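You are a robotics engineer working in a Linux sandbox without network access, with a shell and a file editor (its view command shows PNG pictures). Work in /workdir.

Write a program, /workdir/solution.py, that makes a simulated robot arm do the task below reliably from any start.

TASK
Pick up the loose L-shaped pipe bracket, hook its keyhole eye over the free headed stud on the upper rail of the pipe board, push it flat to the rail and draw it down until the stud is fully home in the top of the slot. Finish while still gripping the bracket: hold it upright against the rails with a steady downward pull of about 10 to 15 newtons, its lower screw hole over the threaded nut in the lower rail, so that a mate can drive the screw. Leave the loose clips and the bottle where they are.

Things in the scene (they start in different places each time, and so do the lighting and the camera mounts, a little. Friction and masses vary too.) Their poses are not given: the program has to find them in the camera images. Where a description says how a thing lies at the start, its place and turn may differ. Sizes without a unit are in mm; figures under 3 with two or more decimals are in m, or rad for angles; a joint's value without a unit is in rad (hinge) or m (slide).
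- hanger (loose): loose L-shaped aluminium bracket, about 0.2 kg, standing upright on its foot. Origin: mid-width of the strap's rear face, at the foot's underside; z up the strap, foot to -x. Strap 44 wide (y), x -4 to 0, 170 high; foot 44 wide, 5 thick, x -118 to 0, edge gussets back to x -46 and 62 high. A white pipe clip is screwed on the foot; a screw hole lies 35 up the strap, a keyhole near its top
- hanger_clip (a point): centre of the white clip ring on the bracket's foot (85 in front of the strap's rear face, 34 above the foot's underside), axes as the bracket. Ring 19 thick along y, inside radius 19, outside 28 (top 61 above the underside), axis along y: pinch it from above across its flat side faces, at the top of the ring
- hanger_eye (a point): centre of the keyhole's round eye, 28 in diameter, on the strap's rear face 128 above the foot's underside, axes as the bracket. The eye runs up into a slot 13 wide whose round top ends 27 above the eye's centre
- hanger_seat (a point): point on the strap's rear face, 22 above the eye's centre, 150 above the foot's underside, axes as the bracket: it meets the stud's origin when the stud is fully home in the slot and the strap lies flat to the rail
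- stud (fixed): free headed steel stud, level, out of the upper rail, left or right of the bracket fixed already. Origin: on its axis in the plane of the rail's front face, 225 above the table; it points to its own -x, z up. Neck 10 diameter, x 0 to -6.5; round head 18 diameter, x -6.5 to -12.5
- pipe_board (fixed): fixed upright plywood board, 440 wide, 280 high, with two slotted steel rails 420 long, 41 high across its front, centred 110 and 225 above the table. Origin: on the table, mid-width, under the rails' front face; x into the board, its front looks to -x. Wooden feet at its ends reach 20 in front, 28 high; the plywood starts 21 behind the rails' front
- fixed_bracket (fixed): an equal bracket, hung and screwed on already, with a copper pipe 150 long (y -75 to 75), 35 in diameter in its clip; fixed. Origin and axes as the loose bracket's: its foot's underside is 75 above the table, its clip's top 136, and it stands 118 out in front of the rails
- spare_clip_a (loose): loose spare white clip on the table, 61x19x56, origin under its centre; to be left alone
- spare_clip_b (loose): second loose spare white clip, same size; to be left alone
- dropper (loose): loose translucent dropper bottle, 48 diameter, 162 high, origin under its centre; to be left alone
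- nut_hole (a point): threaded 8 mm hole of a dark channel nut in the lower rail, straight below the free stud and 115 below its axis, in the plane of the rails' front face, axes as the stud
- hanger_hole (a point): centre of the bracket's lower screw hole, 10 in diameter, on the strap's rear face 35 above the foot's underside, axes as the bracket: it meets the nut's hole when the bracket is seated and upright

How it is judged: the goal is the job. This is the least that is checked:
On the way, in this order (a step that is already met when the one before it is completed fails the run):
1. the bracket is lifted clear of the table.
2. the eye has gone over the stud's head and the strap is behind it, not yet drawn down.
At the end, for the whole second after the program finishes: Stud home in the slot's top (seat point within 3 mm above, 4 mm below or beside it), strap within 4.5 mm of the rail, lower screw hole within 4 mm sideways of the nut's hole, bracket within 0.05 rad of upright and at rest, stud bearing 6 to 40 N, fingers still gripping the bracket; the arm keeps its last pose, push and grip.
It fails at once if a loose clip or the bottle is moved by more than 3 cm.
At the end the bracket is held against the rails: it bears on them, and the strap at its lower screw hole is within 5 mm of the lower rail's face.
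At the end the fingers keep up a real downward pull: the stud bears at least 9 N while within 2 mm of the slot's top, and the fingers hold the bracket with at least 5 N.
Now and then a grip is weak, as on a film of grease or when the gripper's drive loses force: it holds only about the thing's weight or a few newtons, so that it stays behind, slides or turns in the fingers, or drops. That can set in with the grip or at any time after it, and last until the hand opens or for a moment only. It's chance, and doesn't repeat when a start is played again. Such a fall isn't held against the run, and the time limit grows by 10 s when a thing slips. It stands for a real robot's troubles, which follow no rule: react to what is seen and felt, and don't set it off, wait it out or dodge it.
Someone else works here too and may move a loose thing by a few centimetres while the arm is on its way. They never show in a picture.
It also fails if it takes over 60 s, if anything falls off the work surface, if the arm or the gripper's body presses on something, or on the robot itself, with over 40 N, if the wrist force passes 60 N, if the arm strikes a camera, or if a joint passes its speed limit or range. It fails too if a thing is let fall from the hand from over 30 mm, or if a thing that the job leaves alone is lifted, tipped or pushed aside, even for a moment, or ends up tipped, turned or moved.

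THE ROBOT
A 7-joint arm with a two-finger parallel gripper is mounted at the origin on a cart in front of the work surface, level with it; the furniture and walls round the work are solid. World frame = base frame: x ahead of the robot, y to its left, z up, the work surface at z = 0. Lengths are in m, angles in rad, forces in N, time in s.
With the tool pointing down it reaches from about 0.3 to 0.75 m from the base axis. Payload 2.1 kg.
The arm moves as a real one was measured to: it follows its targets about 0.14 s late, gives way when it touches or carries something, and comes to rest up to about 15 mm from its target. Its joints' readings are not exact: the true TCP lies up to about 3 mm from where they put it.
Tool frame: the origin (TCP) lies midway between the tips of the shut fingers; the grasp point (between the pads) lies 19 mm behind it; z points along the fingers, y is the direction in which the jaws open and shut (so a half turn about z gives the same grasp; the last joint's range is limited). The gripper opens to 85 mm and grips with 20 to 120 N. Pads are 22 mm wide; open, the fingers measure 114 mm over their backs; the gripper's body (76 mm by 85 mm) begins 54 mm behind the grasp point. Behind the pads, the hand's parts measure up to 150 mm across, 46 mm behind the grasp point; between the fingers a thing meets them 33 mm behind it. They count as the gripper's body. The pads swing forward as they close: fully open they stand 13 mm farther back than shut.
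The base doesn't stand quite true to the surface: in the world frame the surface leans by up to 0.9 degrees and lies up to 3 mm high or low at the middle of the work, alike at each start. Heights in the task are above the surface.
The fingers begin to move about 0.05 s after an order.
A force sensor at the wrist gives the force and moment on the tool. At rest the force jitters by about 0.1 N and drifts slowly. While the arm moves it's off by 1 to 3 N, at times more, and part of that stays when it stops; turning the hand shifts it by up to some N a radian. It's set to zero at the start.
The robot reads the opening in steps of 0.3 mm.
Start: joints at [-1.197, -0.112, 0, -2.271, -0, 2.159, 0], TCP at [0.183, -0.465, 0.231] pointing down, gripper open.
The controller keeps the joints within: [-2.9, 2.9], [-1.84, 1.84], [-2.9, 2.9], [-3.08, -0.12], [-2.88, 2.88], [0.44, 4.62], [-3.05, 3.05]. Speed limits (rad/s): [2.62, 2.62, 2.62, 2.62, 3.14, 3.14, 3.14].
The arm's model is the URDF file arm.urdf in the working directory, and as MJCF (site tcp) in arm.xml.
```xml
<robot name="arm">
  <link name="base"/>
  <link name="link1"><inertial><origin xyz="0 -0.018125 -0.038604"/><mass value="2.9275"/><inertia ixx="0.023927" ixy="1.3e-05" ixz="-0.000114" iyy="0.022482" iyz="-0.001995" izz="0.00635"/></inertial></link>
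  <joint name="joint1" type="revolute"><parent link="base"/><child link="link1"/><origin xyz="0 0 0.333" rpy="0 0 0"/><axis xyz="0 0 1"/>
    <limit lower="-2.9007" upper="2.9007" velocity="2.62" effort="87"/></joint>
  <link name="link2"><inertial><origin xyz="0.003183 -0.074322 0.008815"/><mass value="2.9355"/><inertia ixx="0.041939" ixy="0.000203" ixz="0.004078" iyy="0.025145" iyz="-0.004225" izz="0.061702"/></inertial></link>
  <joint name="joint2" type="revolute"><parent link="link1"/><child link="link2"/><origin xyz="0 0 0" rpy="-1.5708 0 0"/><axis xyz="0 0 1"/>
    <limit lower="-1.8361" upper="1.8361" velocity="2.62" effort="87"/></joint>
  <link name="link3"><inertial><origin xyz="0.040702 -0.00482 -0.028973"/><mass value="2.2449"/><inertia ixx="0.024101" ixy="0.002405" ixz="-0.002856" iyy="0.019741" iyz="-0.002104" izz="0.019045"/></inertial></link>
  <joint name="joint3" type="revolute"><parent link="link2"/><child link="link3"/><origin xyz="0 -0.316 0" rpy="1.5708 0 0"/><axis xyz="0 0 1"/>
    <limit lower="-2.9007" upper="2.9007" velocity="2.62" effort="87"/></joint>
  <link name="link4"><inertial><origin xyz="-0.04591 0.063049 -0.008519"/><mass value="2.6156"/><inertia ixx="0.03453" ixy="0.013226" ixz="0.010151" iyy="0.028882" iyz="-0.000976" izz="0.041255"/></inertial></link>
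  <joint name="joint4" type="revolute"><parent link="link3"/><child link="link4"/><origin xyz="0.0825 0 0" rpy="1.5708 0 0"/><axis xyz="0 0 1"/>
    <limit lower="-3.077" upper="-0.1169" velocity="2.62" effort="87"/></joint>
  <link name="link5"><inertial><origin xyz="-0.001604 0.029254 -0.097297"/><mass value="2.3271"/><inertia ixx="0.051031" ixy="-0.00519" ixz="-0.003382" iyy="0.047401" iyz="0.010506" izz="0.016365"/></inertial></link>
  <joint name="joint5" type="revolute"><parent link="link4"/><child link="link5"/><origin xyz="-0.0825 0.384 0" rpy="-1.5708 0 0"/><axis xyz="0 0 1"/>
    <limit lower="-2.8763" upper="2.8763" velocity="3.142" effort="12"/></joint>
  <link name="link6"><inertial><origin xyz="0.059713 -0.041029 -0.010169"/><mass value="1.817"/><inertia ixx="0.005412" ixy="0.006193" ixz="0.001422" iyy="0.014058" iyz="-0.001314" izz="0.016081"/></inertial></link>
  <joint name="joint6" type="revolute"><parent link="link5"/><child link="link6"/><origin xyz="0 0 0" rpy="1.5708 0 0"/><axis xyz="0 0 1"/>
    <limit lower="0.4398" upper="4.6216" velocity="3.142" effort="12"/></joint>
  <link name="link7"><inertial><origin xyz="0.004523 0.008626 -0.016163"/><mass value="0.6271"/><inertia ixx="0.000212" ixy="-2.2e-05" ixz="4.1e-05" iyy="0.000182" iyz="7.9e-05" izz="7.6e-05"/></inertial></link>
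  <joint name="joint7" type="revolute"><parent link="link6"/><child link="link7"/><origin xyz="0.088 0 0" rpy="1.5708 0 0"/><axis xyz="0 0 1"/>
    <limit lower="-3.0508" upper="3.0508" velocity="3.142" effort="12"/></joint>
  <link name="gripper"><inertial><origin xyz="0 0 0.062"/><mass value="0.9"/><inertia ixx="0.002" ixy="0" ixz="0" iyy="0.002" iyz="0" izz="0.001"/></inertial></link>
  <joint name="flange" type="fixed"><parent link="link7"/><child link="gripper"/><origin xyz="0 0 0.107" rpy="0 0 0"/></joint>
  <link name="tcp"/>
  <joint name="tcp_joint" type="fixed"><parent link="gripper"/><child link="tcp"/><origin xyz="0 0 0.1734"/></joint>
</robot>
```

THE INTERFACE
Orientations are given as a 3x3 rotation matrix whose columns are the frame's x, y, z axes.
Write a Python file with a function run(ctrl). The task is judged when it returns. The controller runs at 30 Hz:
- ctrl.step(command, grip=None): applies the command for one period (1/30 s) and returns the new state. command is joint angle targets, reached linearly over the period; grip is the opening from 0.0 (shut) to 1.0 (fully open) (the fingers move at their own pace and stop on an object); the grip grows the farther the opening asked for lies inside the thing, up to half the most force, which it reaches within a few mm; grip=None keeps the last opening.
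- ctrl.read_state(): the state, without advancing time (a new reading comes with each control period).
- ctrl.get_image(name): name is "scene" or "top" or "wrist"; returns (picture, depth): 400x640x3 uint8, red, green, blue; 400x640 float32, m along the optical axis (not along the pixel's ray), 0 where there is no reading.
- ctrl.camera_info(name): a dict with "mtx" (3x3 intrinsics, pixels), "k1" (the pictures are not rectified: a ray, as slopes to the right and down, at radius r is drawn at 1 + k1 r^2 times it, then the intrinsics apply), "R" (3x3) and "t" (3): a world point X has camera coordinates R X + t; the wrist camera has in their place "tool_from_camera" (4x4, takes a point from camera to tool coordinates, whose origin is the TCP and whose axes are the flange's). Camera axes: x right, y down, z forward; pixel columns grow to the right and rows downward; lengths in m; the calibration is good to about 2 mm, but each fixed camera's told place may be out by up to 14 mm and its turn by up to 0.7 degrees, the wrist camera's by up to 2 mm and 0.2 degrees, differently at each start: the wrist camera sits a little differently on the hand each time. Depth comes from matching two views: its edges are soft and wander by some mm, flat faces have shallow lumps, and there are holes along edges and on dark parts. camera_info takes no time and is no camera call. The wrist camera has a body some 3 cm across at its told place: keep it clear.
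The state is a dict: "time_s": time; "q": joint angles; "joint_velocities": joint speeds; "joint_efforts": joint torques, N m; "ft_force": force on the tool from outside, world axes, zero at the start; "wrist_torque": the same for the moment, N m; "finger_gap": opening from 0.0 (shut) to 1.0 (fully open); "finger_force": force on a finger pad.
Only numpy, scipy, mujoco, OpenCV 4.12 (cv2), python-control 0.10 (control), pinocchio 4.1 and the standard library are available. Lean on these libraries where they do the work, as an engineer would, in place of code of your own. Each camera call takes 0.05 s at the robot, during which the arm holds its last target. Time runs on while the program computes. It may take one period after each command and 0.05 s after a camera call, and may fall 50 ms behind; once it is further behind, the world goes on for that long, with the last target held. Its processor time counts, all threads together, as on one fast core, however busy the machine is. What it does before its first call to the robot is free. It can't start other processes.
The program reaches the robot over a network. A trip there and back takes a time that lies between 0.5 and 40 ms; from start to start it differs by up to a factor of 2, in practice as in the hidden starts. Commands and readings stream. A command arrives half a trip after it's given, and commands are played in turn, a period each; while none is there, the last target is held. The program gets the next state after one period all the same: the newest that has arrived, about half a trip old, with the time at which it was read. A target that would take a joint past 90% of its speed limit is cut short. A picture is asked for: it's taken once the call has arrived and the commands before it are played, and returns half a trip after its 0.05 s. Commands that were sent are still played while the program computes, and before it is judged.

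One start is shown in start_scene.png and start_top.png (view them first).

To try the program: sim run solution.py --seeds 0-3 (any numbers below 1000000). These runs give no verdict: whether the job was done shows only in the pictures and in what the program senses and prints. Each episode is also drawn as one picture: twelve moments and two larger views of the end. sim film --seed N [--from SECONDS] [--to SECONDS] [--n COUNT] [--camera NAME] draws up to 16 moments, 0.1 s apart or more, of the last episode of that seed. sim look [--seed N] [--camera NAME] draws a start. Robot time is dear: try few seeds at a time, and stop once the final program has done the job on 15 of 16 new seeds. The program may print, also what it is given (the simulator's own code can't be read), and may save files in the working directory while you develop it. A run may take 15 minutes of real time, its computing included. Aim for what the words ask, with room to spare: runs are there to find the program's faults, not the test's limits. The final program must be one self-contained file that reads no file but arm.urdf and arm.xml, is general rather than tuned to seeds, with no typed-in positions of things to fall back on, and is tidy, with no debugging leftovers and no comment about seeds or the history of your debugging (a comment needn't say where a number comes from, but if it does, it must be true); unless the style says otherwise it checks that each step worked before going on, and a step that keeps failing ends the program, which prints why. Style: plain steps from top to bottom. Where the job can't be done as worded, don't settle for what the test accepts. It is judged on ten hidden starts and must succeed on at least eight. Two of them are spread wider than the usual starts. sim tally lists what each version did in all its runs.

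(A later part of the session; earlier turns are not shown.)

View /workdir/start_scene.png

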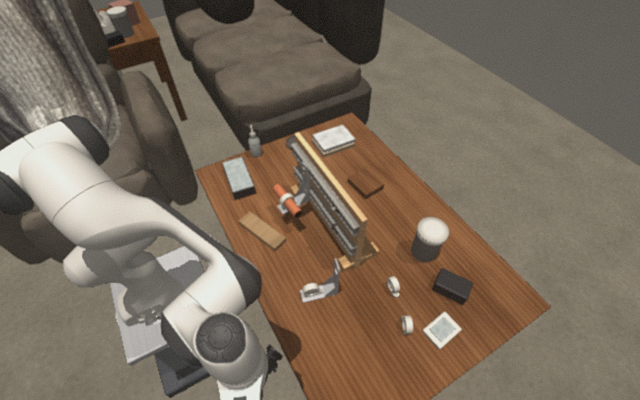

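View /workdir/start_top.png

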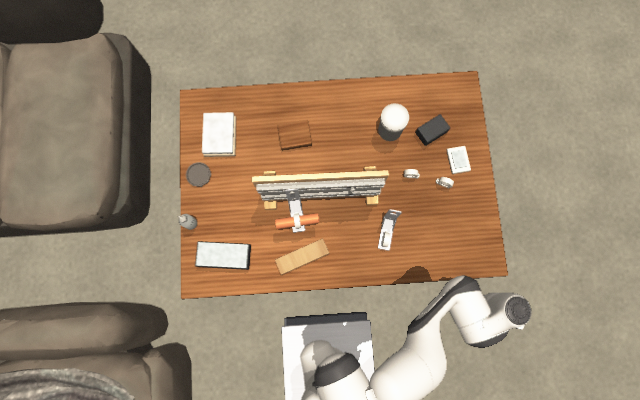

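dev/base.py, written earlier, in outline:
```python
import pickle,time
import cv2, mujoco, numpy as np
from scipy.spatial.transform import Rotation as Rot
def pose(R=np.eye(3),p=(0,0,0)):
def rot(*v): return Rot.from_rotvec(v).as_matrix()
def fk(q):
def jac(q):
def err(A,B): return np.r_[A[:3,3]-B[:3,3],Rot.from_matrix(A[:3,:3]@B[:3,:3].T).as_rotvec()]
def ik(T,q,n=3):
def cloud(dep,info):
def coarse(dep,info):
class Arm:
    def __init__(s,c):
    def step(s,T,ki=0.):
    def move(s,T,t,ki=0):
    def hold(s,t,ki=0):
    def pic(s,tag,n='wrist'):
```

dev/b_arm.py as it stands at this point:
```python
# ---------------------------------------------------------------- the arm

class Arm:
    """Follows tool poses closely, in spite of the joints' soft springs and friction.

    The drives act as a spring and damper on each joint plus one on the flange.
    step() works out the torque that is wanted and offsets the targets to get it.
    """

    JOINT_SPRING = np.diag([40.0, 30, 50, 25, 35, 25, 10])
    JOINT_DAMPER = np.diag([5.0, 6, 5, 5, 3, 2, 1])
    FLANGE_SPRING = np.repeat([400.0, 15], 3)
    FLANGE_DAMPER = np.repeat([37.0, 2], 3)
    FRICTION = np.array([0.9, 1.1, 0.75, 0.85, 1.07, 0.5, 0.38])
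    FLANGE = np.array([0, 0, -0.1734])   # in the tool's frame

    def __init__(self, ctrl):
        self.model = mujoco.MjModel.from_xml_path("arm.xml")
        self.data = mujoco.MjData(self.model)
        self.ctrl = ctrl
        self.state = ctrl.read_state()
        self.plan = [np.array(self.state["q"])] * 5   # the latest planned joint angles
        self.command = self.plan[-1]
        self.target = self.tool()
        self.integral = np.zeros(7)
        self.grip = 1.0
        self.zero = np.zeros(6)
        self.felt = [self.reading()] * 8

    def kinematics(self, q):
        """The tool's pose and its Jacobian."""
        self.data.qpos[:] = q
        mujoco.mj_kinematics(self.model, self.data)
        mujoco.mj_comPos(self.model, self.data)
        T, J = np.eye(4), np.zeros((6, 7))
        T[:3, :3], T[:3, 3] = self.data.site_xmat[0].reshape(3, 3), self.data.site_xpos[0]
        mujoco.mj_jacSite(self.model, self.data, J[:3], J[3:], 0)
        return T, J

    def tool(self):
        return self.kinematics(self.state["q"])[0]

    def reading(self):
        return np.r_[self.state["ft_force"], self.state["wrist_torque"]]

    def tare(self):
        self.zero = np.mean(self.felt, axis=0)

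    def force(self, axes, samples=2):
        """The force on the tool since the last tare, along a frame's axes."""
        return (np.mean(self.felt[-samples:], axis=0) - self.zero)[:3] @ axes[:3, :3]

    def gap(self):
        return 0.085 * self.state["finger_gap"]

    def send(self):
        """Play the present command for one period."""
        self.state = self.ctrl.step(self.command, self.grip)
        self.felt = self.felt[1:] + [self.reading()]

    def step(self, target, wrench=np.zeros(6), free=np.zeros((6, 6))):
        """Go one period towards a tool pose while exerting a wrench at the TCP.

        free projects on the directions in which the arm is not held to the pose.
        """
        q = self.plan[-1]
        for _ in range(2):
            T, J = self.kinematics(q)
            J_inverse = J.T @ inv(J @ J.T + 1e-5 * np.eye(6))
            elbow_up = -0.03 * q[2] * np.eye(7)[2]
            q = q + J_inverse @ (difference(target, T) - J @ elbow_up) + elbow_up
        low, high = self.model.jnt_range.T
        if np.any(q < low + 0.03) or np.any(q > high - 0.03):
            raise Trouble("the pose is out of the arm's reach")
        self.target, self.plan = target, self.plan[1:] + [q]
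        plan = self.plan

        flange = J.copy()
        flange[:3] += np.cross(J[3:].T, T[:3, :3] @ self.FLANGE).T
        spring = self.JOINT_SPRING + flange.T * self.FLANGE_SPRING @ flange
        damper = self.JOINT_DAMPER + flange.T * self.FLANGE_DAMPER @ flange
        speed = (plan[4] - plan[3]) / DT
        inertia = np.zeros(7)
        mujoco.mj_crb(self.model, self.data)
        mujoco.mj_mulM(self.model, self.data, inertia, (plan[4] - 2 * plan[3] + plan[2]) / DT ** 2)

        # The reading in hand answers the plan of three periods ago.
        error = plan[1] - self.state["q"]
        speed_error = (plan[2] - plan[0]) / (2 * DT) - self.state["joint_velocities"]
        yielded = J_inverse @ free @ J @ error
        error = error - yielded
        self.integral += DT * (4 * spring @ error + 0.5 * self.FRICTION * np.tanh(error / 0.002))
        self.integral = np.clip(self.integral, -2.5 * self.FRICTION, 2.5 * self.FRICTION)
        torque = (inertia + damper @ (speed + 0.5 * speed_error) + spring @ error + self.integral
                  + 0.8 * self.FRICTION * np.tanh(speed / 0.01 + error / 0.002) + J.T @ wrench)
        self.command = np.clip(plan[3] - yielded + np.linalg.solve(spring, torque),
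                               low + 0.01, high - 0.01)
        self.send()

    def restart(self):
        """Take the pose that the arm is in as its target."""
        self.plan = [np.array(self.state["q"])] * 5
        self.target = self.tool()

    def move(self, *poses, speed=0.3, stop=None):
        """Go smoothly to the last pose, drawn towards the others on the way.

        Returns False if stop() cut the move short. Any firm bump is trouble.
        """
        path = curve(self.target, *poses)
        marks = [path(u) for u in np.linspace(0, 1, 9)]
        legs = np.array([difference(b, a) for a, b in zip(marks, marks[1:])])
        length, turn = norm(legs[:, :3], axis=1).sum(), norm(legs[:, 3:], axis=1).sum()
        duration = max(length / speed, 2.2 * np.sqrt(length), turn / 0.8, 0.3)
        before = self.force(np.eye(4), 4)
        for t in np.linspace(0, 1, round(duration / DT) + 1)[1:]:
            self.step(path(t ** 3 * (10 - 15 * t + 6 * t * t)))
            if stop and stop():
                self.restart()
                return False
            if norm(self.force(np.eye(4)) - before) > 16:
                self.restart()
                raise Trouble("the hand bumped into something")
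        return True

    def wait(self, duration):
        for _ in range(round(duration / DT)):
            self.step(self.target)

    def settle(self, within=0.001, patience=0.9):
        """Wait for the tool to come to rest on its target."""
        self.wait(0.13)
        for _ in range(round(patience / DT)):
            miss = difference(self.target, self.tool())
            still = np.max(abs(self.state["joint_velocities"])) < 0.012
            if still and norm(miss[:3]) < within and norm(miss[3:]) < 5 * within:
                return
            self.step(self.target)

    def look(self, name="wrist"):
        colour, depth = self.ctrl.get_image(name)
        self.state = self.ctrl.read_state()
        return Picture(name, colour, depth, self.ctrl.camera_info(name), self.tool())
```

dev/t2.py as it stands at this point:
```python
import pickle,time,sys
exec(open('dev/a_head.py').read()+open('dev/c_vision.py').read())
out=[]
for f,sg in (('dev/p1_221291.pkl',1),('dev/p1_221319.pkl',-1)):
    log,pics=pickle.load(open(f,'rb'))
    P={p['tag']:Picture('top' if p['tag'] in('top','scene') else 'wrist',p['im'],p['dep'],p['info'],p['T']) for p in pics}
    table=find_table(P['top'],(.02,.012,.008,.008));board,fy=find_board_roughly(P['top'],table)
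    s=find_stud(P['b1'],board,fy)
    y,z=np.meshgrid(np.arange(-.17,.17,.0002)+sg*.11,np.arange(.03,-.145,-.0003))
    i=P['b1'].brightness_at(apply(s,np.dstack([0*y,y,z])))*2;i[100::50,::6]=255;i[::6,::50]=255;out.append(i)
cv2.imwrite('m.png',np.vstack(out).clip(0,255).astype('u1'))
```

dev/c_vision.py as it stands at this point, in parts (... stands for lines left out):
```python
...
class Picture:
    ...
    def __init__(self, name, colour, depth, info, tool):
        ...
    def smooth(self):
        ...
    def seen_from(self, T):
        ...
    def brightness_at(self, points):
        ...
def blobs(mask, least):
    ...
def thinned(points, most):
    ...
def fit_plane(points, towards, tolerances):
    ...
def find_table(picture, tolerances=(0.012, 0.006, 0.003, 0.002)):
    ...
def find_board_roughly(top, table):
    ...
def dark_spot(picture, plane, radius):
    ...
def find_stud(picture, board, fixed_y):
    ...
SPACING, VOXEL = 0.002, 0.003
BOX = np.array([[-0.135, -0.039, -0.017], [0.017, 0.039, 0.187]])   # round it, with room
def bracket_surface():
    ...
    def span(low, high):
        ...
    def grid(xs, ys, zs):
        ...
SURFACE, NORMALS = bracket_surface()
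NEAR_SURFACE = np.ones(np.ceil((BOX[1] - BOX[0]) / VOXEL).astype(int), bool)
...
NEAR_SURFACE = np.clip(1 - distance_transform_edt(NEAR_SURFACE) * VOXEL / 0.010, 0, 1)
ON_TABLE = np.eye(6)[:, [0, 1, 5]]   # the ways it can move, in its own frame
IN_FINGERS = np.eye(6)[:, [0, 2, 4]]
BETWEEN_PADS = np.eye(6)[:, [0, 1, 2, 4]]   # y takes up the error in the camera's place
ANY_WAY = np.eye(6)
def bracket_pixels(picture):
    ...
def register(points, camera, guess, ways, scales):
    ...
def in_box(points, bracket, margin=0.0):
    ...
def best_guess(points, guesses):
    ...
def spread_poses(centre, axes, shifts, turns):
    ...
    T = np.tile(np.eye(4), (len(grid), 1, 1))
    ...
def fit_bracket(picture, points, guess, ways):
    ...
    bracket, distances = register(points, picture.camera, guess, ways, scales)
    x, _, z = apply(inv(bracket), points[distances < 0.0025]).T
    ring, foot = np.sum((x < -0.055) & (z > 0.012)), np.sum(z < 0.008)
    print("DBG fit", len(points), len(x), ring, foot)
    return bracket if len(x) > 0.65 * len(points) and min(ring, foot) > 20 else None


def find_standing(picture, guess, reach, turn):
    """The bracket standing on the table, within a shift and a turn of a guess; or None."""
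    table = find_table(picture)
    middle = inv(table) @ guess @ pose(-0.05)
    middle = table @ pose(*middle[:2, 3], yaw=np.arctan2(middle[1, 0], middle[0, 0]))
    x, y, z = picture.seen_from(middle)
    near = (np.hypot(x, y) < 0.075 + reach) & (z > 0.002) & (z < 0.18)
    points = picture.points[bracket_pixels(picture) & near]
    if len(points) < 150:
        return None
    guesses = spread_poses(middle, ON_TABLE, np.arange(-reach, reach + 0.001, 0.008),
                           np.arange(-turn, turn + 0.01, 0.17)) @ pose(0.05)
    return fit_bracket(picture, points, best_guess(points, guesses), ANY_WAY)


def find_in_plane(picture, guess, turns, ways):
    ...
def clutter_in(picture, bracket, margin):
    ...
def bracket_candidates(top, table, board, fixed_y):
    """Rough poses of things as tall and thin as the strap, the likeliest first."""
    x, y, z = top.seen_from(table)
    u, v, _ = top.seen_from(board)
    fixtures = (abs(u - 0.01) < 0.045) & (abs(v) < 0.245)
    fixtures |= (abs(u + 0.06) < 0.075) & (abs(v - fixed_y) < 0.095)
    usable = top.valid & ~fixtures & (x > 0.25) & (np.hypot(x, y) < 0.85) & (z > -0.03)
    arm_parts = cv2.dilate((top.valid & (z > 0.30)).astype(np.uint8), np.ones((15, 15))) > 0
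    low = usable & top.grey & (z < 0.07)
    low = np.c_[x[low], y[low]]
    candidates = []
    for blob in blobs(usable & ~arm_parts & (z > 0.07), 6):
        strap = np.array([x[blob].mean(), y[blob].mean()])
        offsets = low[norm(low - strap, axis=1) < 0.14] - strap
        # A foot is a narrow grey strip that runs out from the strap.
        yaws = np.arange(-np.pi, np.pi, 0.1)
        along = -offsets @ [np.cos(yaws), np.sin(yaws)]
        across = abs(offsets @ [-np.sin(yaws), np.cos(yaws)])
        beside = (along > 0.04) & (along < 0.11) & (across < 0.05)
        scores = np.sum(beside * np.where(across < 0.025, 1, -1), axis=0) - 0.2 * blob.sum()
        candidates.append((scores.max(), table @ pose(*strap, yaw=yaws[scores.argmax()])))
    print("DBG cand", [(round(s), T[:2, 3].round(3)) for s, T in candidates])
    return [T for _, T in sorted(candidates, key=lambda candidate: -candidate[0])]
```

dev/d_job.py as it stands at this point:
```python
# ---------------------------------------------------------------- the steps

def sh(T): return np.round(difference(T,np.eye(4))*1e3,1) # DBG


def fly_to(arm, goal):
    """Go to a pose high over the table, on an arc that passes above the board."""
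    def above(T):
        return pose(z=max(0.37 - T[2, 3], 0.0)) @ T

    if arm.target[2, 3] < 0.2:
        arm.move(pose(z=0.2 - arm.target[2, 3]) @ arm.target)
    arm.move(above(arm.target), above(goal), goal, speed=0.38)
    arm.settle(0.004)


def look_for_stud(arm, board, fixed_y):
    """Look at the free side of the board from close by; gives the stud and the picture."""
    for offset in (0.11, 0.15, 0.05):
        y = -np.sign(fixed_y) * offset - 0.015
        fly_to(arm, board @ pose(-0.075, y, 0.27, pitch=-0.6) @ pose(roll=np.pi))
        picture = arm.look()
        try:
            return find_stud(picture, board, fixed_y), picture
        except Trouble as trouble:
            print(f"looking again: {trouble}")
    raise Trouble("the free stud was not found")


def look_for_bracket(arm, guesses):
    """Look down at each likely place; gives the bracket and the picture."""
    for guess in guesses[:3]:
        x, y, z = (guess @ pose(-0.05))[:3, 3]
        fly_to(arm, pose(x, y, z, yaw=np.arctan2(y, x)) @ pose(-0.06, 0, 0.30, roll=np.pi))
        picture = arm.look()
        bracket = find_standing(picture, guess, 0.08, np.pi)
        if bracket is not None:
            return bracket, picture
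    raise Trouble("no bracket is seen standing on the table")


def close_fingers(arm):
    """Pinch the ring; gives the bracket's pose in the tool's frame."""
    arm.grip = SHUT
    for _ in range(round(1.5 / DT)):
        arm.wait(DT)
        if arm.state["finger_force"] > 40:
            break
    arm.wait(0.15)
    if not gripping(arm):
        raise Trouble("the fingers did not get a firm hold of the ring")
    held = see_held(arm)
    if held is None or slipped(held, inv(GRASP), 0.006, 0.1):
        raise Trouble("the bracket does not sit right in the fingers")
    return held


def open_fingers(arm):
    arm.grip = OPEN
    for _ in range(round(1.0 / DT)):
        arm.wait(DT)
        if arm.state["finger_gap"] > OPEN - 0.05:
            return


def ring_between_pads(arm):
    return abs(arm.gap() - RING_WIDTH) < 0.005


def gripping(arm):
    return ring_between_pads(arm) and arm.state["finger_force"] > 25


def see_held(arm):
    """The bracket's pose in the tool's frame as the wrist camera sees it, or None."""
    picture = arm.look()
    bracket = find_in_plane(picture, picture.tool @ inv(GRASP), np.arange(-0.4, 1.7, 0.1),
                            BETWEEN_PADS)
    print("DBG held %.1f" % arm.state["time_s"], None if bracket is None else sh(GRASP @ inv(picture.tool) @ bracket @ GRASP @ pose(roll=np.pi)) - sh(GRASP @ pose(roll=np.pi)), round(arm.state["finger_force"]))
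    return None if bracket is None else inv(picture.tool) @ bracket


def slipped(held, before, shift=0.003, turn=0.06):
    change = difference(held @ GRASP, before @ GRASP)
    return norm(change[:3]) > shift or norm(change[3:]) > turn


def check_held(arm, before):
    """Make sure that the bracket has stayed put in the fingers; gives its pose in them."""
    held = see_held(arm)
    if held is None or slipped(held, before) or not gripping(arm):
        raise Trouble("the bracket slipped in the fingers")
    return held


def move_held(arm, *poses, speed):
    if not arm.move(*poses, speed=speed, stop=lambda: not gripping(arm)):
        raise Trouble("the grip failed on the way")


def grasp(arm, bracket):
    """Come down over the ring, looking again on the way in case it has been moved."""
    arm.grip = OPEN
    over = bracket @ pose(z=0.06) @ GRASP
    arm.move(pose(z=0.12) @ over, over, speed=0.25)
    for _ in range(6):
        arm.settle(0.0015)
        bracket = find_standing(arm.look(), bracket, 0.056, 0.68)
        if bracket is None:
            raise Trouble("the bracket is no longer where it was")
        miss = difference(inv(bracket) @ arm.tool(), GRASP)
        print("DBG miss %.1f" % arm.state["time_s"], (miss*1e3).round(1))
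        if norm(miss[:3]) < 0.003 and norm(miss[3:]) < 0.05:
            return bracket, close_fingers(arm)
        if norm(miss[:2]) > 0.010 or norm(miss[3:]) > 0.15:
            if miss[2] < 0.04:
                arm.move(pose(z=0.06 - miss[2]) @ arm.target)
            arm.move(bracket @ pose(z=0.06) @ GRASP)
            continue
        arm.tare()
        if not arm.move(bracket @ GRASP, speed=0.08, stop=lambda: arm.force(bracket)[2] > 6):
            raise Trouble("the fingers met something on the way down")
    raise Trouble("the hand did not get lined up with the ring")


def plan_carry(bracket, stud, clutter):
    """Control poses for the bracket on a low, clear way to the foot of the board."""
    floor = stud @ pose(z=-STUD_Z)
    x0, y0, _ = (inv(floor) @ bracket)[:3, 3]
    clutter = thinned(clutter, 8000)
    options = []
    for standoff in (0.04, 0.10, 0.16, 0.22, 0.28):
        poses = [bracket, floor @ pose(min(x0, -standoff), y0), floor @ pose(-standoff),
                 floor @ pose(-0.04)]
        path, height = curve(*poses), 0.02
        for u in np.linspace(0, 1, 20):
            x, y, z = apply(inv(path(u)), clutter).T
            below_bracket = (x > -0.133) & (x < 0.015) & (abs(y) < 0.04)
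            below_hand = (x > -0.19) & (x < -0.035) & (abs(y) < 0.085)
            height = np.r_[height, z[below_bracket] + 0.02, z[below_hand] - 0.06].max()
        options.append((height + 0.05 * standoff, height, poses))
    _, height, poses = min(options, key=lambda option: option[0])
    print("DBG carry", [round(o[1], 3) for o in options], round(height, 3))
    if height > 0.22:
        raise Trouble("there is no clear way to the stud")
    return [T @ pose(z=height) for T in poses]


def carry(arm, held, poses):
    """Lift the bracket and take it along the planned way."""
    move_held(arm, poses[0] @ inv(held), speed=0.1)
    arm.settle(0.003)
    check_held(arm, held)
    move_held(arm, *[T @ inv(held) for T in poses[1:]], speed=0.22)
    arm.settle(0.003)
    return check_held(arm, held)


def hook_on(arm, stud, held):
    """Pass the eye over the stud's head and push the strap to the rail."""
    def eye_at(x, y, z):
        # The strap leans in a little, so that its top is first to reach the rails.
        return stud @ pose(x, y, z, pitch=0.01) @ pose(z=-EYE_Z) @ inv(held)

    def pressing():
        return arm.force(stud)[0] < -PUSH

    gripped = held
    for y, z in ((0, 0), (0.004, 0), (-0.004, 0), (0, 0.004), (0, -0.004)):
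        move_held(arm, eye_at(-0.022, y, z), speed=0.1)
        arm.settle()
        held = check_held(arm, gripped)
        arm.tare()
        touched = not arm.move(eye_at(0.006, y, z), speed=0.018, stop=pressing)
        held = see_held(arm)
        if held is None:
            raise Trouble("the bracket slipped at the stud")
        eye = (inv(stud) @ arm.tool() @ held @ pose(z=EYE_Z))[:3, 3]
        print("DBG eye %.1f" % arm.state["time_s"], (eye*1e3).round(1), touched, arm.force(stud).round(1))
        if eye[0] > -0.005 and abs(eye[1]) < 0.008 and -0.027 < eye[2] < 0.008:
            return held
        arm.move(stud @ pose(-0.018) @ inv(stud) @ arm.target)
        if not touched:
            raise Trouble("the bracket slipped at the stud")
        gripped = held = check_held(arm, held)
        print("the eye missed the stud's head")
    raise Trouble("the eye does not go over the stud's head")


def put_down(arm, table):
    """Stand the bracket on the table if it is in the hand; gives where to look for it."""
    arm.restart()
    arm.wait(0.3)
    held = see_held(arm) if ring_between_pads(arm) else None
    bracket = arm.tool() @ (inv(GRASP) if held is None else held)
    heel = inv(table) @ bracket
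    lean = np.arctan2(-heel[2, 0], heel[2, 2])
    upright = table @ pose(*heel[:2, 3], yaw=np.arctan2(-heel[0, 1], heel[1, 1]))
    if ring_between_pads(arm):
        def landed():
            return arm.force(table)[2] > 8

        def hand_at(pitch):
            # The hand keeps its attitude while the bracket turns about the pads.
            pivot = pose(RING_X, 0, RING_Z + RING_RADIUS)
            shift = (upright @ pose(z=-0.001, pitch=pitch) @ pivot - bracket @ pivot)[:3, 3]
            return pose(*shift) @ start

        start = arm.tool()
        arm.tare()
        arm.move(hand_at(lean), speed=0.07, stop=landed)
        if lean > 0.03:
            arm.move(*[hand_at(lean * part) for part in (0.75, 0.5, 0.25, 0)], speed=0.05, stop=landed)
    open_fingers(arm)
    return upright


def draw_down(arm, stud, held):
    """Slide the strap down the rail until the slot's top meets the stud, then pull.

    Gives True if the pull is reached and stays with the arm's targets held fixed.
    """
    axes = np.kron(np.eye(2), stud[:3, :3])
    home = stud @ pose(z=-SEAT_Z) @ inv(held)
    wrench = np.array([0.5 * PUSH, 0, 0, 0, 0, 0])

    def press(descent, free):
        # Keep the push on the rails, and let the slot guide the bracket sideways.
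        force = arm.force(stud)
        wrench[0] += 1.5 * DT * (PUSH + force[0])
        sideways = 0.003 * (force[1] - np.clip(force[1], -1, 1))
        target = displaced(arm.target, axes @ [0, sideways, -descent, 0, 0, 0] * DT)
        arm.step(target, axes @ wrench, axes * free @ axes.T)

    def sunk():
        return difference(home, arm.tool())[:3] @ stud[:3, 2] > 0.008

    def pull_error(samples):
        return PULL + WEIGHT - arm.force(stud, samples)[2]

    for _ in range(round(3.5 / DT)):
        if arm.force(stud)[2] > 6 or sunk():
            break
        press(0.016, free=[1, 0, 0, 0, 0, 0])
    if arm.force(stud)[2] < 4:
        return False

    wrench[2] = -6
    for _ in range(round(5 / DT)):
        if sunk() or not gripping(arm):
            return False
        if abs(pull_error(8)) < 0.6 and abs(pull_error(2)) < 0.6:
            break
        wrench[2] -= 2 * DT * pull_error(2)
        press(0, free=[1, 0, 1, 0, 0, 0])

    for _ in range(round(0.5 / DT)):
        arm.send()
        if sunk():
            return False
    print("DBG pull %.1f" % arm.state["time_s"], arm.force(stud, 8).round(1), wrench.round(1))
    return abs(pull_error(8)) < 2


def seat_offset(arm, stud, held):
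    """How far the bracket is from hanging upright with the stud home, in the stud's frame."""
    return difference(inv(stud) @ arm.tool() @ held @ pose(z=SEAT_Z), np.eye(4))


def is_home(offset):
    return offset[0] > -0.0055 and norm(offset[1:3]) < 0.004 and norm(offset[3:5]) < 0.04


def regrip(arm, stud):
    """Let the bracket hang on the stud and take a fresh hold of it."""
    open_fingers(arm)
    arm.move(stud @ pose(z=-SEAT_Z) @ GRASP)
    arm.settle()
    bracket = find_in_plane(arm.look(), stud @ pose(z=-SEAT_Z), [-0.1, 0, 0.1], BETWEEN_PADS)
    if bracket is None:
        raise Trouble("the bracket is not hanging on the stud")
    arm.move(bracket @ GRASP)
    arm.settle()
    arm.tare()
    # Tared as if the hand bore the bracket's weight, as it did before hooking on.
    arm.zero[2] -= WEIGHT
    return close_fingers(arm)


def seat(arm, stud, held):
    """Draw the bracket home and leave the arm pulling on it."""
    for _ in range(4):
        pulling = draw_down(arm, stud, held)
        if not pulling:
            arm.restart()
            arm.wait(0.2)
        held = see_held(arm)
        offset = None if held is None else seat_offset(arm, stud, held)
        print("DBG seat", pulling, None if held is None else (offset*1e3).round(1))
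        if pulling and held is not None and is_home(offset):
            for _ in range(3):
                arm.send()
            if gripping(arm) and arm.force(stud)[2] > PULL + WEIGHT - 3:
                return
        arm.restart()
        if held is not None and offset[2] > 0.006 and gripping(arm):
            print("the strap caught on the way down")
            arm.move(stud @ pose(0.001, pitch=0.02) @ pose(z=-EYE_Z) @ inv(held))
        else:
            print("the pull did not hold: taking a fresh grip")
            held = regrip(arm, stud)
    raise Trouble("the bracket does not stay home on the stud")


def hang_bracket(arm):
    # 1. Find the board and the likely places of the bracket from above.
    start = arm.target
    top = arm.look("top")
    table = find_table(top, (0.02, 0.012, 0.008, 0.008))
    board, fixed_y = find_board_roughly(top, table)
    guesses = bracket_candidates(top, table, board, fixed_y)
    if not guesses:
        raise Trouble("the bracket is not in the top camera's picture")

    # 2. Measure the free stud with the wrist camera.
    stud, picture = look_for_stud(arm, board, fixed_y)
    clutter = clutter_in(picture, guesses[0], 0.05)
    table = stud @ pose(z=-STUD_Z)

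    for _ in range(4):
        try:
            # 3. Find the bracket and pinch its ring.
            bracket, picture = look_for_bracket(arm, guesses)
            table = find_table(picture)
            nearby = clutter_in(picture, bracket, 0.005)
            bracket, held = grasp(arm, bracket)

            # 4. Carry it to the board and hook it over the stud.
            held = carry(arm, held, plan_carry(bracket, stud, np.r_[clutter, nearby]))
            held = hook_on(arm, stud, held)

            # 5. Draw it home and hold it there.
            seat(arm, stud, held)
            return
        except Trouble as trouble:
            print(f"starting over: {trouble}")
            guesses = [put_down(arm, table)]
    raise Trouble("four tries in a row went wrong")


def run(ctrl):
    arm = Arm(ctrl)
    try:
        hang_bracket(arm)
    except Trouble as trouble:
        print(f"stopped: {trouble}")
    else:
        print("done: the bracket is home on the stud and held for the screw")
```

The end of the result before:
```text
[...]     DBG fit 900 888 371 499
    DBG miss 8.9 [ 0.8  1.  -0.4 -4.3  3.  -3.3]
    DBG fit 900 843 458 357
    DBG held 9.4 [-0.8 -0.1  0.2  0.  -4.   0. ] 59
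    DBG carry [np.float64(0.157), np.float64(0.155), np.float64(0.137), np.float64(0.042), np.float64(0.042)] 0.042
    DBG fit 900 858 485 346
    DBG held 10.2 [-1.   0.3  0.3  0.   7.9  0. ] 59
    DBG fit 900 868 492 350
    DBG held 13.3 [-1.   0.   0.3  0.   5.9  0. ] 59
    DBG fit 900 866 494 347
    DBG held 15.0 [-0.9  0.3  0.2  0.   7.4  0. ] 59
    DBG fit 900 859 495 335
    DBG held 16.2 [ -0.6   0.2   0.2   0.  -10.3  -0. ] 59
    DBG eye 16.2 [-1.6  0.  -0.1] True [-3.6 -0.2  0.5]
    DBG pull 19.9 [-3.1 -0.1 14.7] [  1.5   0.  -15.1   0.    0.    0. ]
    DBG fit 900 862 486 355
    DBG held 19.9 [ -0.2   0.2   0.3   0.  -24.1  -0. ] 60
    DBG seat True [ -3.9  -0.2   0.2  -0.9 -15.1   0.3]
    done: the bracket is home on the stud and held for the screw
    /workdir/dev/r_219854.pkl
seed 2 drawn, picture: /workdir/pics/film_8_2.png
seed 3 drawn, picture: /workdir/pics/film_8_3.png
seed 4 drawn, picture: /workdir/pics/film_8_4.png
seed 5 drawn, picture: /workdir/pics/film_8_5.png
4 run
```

```bash
cd /workdir; cat > dev/pl.py <<'E'
import sys;sys.path.insert(0,'dev')
from base import *
import matplotlib;matplotlib.use('Agg');import matplotlib.pyplot as plt
log,pics=pickle.load(open(sys.argv[1],'rb'));a,b=map(float,sys.argv[2:4]);log=[l for l in log if a<=l['time_s']<=b]
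g=lambda k:np.array([l[k] for l in log]);t=g('time_s');T=np.array([fk(q) for q in g('q')])
fig,ax=plt.subplots(6,1,figsize=(16,14),sharex=True)
ax[0].plot(t,g('ft_force'),'.-');ax[1].plot(t,np.einsum('ki,kij->kj',g('wrist_torque'),T[:,:3,:3]),'.-');ax[2].plot(t,g('finger_force'),'.-');ax[3].plot(t,g('finger_gap')*85,'.-');ax[4].plot(t,T[:,2,3]);ax[5].plot(t,T[:,:2,3]-T[0,:2,3])
for x,n in zip(ax,'F torque_tool fingerN gap z xy'.split()):x.grid();x.set_ylabel(n)
plt.tight_layout();plt.savefig('m1.png',dpi=80)
E
python3 dev/pl.py dev/r_220003.pkl 8 29; sim film --seed 3 --from 9.4 --to 13 --n 12 --camera wrist
```

View /workdir/m1.png

```text
picture: /workdir/pics/part_0_3.png
```

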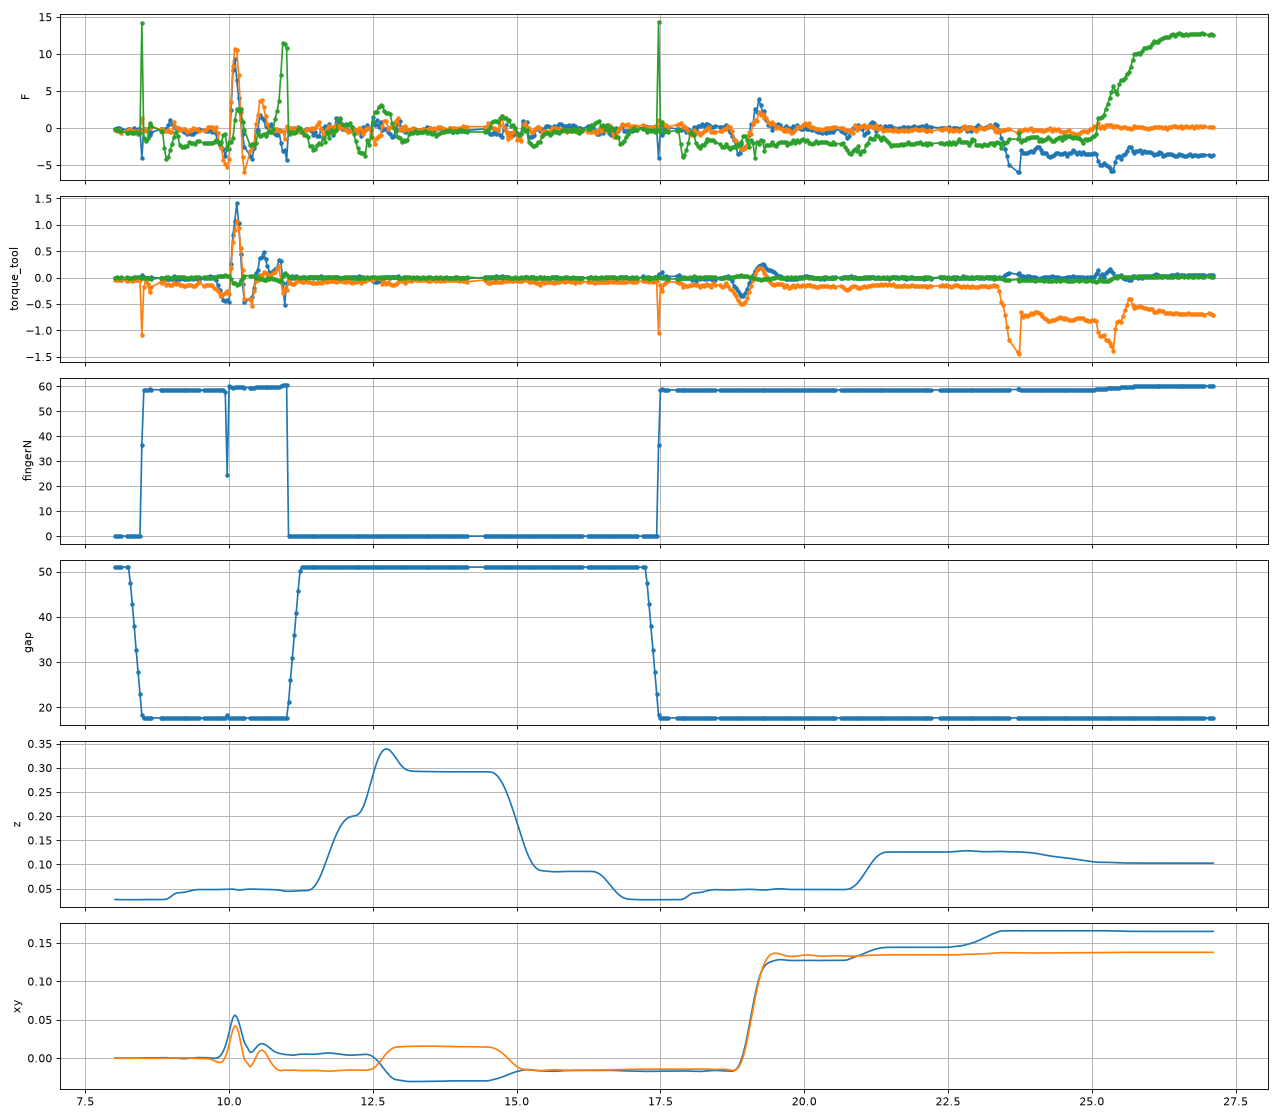

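```bash
cd /workdir; python3 - <<'E'
s=open('dev/b_arm.py').read()
a=s.index("    def move(");b=s.index("    def wait(")
s=s[:a]+'''    def move(self, *poses, speed=0.3, stop=None):
        """Go smoothly to the last pose, drawn towards the others on the way.

        speed is the top speed. Returns False if stop() cut the move short.
        """
        path = curve(self.target, *poses)

        def at(t):
            return path(t ** 3 * (10 - 15 * t + 6 * t * t))

        marks = [at(t) for t in np.linspace(0, 1, 21)]
        rates = 20 * np.array([difference(b, a) for a, b in zip(marks, marks[1:])])
        paces = norm(rates[:, :3], axis=1)
        sharpest = 20 * norm(np.diff(rates[:, :3], axis=0), axis=1).max()
        duration = max(paces.max() / speed, np.sqrt(sharpest / self.ACCELERATION),
                       norm(rates[:, 3:], axis=1).max() / 1.3, 0.3)
        before = self.force(np.eye(4), 4)
        times = np.linspace(0, 1, round(duration / DT) + 1)
        for t in times[1:]:
            self.step(at(t))
            bumped = norm(self.force(np.eye(4)) - before) > 16
            if bumped or (stop and stop()):
                break
        else:
            return True
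        braking = 0 if bumped else int(paces[min(int(20 * t), 19)] / duration / 2.0 / DT)
        for rate in np.linspace(1, 0, braking + 2)[1:-1]:
            t = min(t + rate * times[1], 1)
            self.step(at(t))
        if not braking:
            self.restart()
        if bumped:
            raise Trouble("the hand bumped into something")
        return False

'''+s[b:]
s=s.replace("   # in the tool's frame\n","   # in the tool's frame\n    ACCELERATION = 1.0\n")
open('dev/b_arm.py','w').write(s)

s=open('dev/c_vision.py').read()
s=s.replace('''def find_standing(picture, guess, reach, turn):''','''def on_board(points, stud):
    """Which points are on the board's front round the free stud."""
    x, y, _ = np.moveaxis(apply(inv(stud), points), -1, 0)
    return (x > -0.002) & (x < 0.04) & (abs(y) < 0.10)


def find_standing(picture, stud, guess, reach, turn):''')
s=s.replace('''    points = picture.points[bracket_pixels(picture) & near]
''','''    points = picture.points[bracket_pixels(picture) & near]
    points = points[~on_board(points, stud)]
''')
s=s.replace("[T for _, T in sorted(candidates, key=lambda candidate: -candidate[0])]","[T for score, T in sorted(candidates, key=lambda candidate: -candidate[0]) if score > 0]")
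s=s.replace("np.hypot(x, y) < 0.85","np.hypot(x, y) < 0.8")
open('dev/c_vision.py','w').write(s)

s=open('dev/d_job.py').read()
s=s.replace("goal, speed=0.38)","goal, speed=0.65)").replace("over, speed=0.25)","over, speed=0.35)")
s=s.replace('def look_for_bracket(arm, guesses):\n    """Look down at each likely place; gives the bracket and the picture."""','def look_for_bracket(arm, stud, guesses):\n    """Look down at each likely place; gives the bracket, or None, and the picture."""')
s=s.replace("find_standing(picture, guess,","find_standing(picture, stud, guess,").replace("find_standing(arm.look(), bracket,","find_standing(arm.look(), stud, bracket,")
s=s.replace('''    raise Trouble("no bracket is seen standing on the table")\n\n\ndef close''','''    return None, None\n\n\ndef close''')
s=s.replace('''    arm.grip = SHUT
    for _ in range(round(1.5 / DT)):
        arm.wait(DT)
        if arm.state["finger_force"] > 40:
            break
    arm.wait(0.15)
''','''    for arm.grip in np.r_[np.linspace(OPEN, 0.3, 6), np.linspace(0.28, 0.12, 9), SHUT]:
        arm.wait(DT)
    arm.wait(0.2)
''')
s=s.replace("def grasp(arm, bracket)","def grasp(arm, stud, bracket)").replace("speed=0.08, stop","speed=0.12, stop")
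s=s.replace("    clutter = thinned(clutter, 8000)\n","    clutter = thinned(clutter, 8000)\n    clutter = clutter[~on_board(apply(pose(*0.013 * stud[:3, 0]), clutter), stud)]\n")
s=s.replace("poses[1:]], speed=0.22)","poses[1:]], speed=0.35)").replace("z), speed=0.1)\n        arm.settle()","z), speed=0.2)\n        arm.settle(0.0015)").replace("speed=0.018","speed=0.03")
s=s.replace('''    """Pass the eye over the stud's head and push the strap to the rail."""''','''    """Pass the eye over the stud's head and push the strap to the rail.

    Gives the bracket's pose in the tool's frame, and the stud's as corrected by touch.
    """''')
s=s.replace('''        if eye[0] > -0.005 and abs(eye[1]) < 0.008 and -0.027 < eye[2] < 0.008:
            return held
''','''        if eye[0] > -0.5 * HEAD_FRONT and abs(eye[1]) < 0.008 and -0.027 < eye[2] < 0.008:
            return held, stud @ pose(eye[0] if touched else 0)
''')
s=s.replace("offset[0] > -0.0055","offset[0] > -0.0045")
s=s.replace("speed=0.07, stop=landed","speed=0.1, stop=landed")
a=s.index("def hang_bracket");b=s.index("def run(")
s=s[:a]+'''def hang_bracket(arm):
    # 1. Find the board and the likely places of the bracket from above.
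    out_of_view = arm.target
    top = arm.look("top")
    top_table = find_table(top, (0.02, 0.012, 0.008, 0.008))
    board, fixed_y = find_board_roughly(top, top_table)
    guesses = bracket_candidates(top, top_table, board, fixed_y)

    # 2. Measure the free stud with the wrist camera.
    stud, board_picture = look_for_stud(arm, board, fixed_y)
    clutter = None

    for _ in range(4):
        # 3. Find the bracket with the wrist camera.
        bracket, picture = look_for_bracket(arm, stud, guesses)
        if bracket is None:
            fly_to(arm, out_of_view)
            guesses = bracket_candidates(arm.look("top"), top_table, board, fixed_y)
            bracket, picture = look_for_bracket(arm, stud, guesses)
        if bracket is None:
            raise Trouble("no bracket is seen standing on the table")
        if clutter is None:
            clutter = clutter_in(board_picture, bracket, 0.04)
        obstacles = np.r_[clutter, clutter_in(picture, bracket, 0.005)]

        try:
            # 4. Pinch its ring and carry it to the board.
            bracket, held = grasp(arm, stud, bracket)
            held = carry(arm, held, plan_carry(bracket, stud, obstacles))

            # 5. Hook it over the stud.
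            held, felt_stud = hook_on(arm, stud, held)

            # 6. Draw it home and hold it there.
            seat(arm, felt_stud, held)
            return
        except Trouble as trouble:
            print(f"starting over: {trouble}")
            guesses = [put_down(arm, find_table(picture))]
    raise Trouble("four tries in a row went wrong")


'''+s[b:]
s=s.replace("    arm.restart()\n    arm.wait(0.3)\n","    arm.settle(0.004, patience=0.4)\n")
open('dev/d_job.py','w').write(s)
E
cat > dev/inj.py <<'E'

_fault = dict(t=None, on=False, done=False, g=None)
def _arm(name):
    f = globals()[name]
    def w(arm, *a, **k):
        if _fault['t'] is None: _fault['t'] = arm.state['time_s'] + F_DELAY
        return f(arm, *a, **k)
    globals()[name] = w
_arm(F_PHASE)
_step = Rec.step
def _fstep(s, q, g=None):
    F = _fault
    if F['t'] is not None and not F['done'] and s.log[-1]['time_s'] >= F['t']:
        st = s.log[-1]
        if g > 0.4 or st['time_s'] > F['t'] + F_LEN: F['done'] = True; F['on'] = False; print('INJ end', st['time_s'])
        else:
            if not F['on']: F['on'] = True; F['g'] = st['finger_gap'] + F_OFF / 85; print('INJ start', st['time_s'])
            if st['time_s'] > F['t'] + 0.12: F['g'] += np.clip(st['finger_force'] - F_N, -3, 3) * 0.00012
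            g = F['g']
    st = _step(s, q, g)
    if F['on'] and F_HIDE: st = dict(st, finger_force=59.)
    return st
Rec.step = _fstep
_rs = Rec.read_state
Rec.read_state = lambda s: dict(_rs(s), finger_force=59.) if _fault['on'] and F_HIDE else _rs(s)
E
cat > dev/go.sh <<'E'
#!/bin/bash
# seed phase delay len offset_mm force hide
f=dev/inj_$1.py
cat dev/[a-d]_*.py dev/rec.py > $f
echo "F_PHASE='$2';F_DELAY=$3;F_LEN=$4;F_OFF=$5;F_N=$6;F_HIDE=$7" >> $f; cat dev/inj.py >> $f
sim run $f --seeds $1 | grep -v "DBG fit\|DBG cand\|DBG miss"
E
chmod +x dev/go.sh; dev/go.sh 6 hook_on 0.9 99 0.3 3 1; dev/go.sh 7 draw_down 0.5 99 0.3 3 1
```

```text
seed 6: ran (28.79 s, 0.94 s of it while the program computed)
  peaks (forces smoothed over 0.04 s; joint_speed as a share of its limit): {'wrist_N': 12.6, 'joint_speed': 0.41}
  printed:
    DBG stud 1 296 [-11.92 226.16   0.    -0.5    1.5    0.75   0.27   0.37   2.96] [-0.0041 -0.0108  0.9999]
    DBG held 11.5 [-0.6  0.7 -0.3  0.  -1.8  0. ] 58
    DBG carry [np.float64(0.158), np.float64(0.158), np.float64(0.043), np.float64(0.043), np.float64(0.043)] 0.043
    DBG held 12.7 [-0.7  0.6 -0.3  0.   7.7  0. ] 59
    DBG held 17.1 [-0.7  0.5 -0.3  0.   6.8 -0. ] 59
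    INJ start 18.0583
    DBG held 18.5 [-0.7  0.8 -0.2  0.   7.3  0. ] 59
    DBG held 20.1 [-0.7  1.5 -0.5  0.  -7.2  0. ] 59
    DBG eye 20.1 [ 0.9  1.3 -0.2] True [-4.2 -0.2  1.1]
    DBG held 22.5 [ -4.5   0.9   8.    0.  -21.5  -0. ] 59
    DBG seat False [ -1.8   1.2  -0.2  -2.1 -12.    1. ]
    the pull did not hold: taking a fresh grip
    INJ end 22.4167
    DBG held 25.2 [-0.2  1.1  0.1  0.   2.3 -0. ] 58
    DBG pull 27.3 [-2.9  1.  14.6] [  5.1   0.  -16.8   0.    0.    0. ]
    DBG held 27.3 [-0.1  0.9  0.2  0.   1.2 -0. ] 60
    DBG seat True [ -2.4   1.3  -0.6   0.2 -13.4   0.3]
    done: the bracket is home on the stud and held for the screw
    /workdir/dev/r_221497.pkl
seed 6 drawn, picture: /workdir/pics/film_9_6.png
1 run
seed 7: ran (25.84 s, 0.62 s of it while the program computed)
  peaks (forces smoothed over 0.04 s; joint_speed as a share of its limit): {'wrist_N': 13.01, 'joint_speed': 0.44}
  printed:
    DBG stud 1 327 [-11.84 226.1   -0.25  -0.5    1.     1.     0.23   0.37   4.19] [-0.0053 -0.0098  0.9999]
    DBG held 11.0 [-0.3 -0.3 -0.3  0.  -0.2  0. ] 59
    DBG carry [np.float64(0.02), np.float64(0.02), np.float64(0.02), np.float64(0.02), np.float64(0.02)] 0.02
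    DBG held 12.0 [-0.3  0.  -0.2  0.  10.2 -0. ] 59
    DBG held 14.5 [-0.5 -0.2 -0.2  0.  11.7 -0. ] 59
    DBG held 15.6 [-0.5  0.  -0.2  0.  11.5  0. ] 59
    DBG held 17.0 [-0.2 -0.3 -0.2  0.  -4.6 -0. ] 59
    DBG eye 17.0 [-0.1 -0.6  0. ] True [-3.5  0.5  0.3]
    INJ start 17.5
    DBG held 19.4 [ -4.9  -0.5   7.7   0.  -15.9  -0. ] 59
    DBG seat False [ -1.8  -0.5  -0.4   1.5 -13.4   0.1]
    the pull did not hold: taking a fresh grip
    INJ end 19.3333
    DBG held 21.8 [-0.4 -0.2  0.2  0.   2.9  0. ] 58
    DBG pull 24.4 [-2.2  0.2 14.6] [  7.2   0.  -18.3   0.    0.    0. ]
    DBG held 24.4 [-0.4 -0.4  0.2  0.  -1.6 -0. ] 60
    DBG seat True [ -2.5  -0.8  -0.6   0.1 -16.4   0.2]
    done: the bracket is home on the stud and held for the screw
    /workdir/dev/r_221951.pkl
seed 7 drawn, picture: /workdir/pics/film_10_7.png
1 run
```

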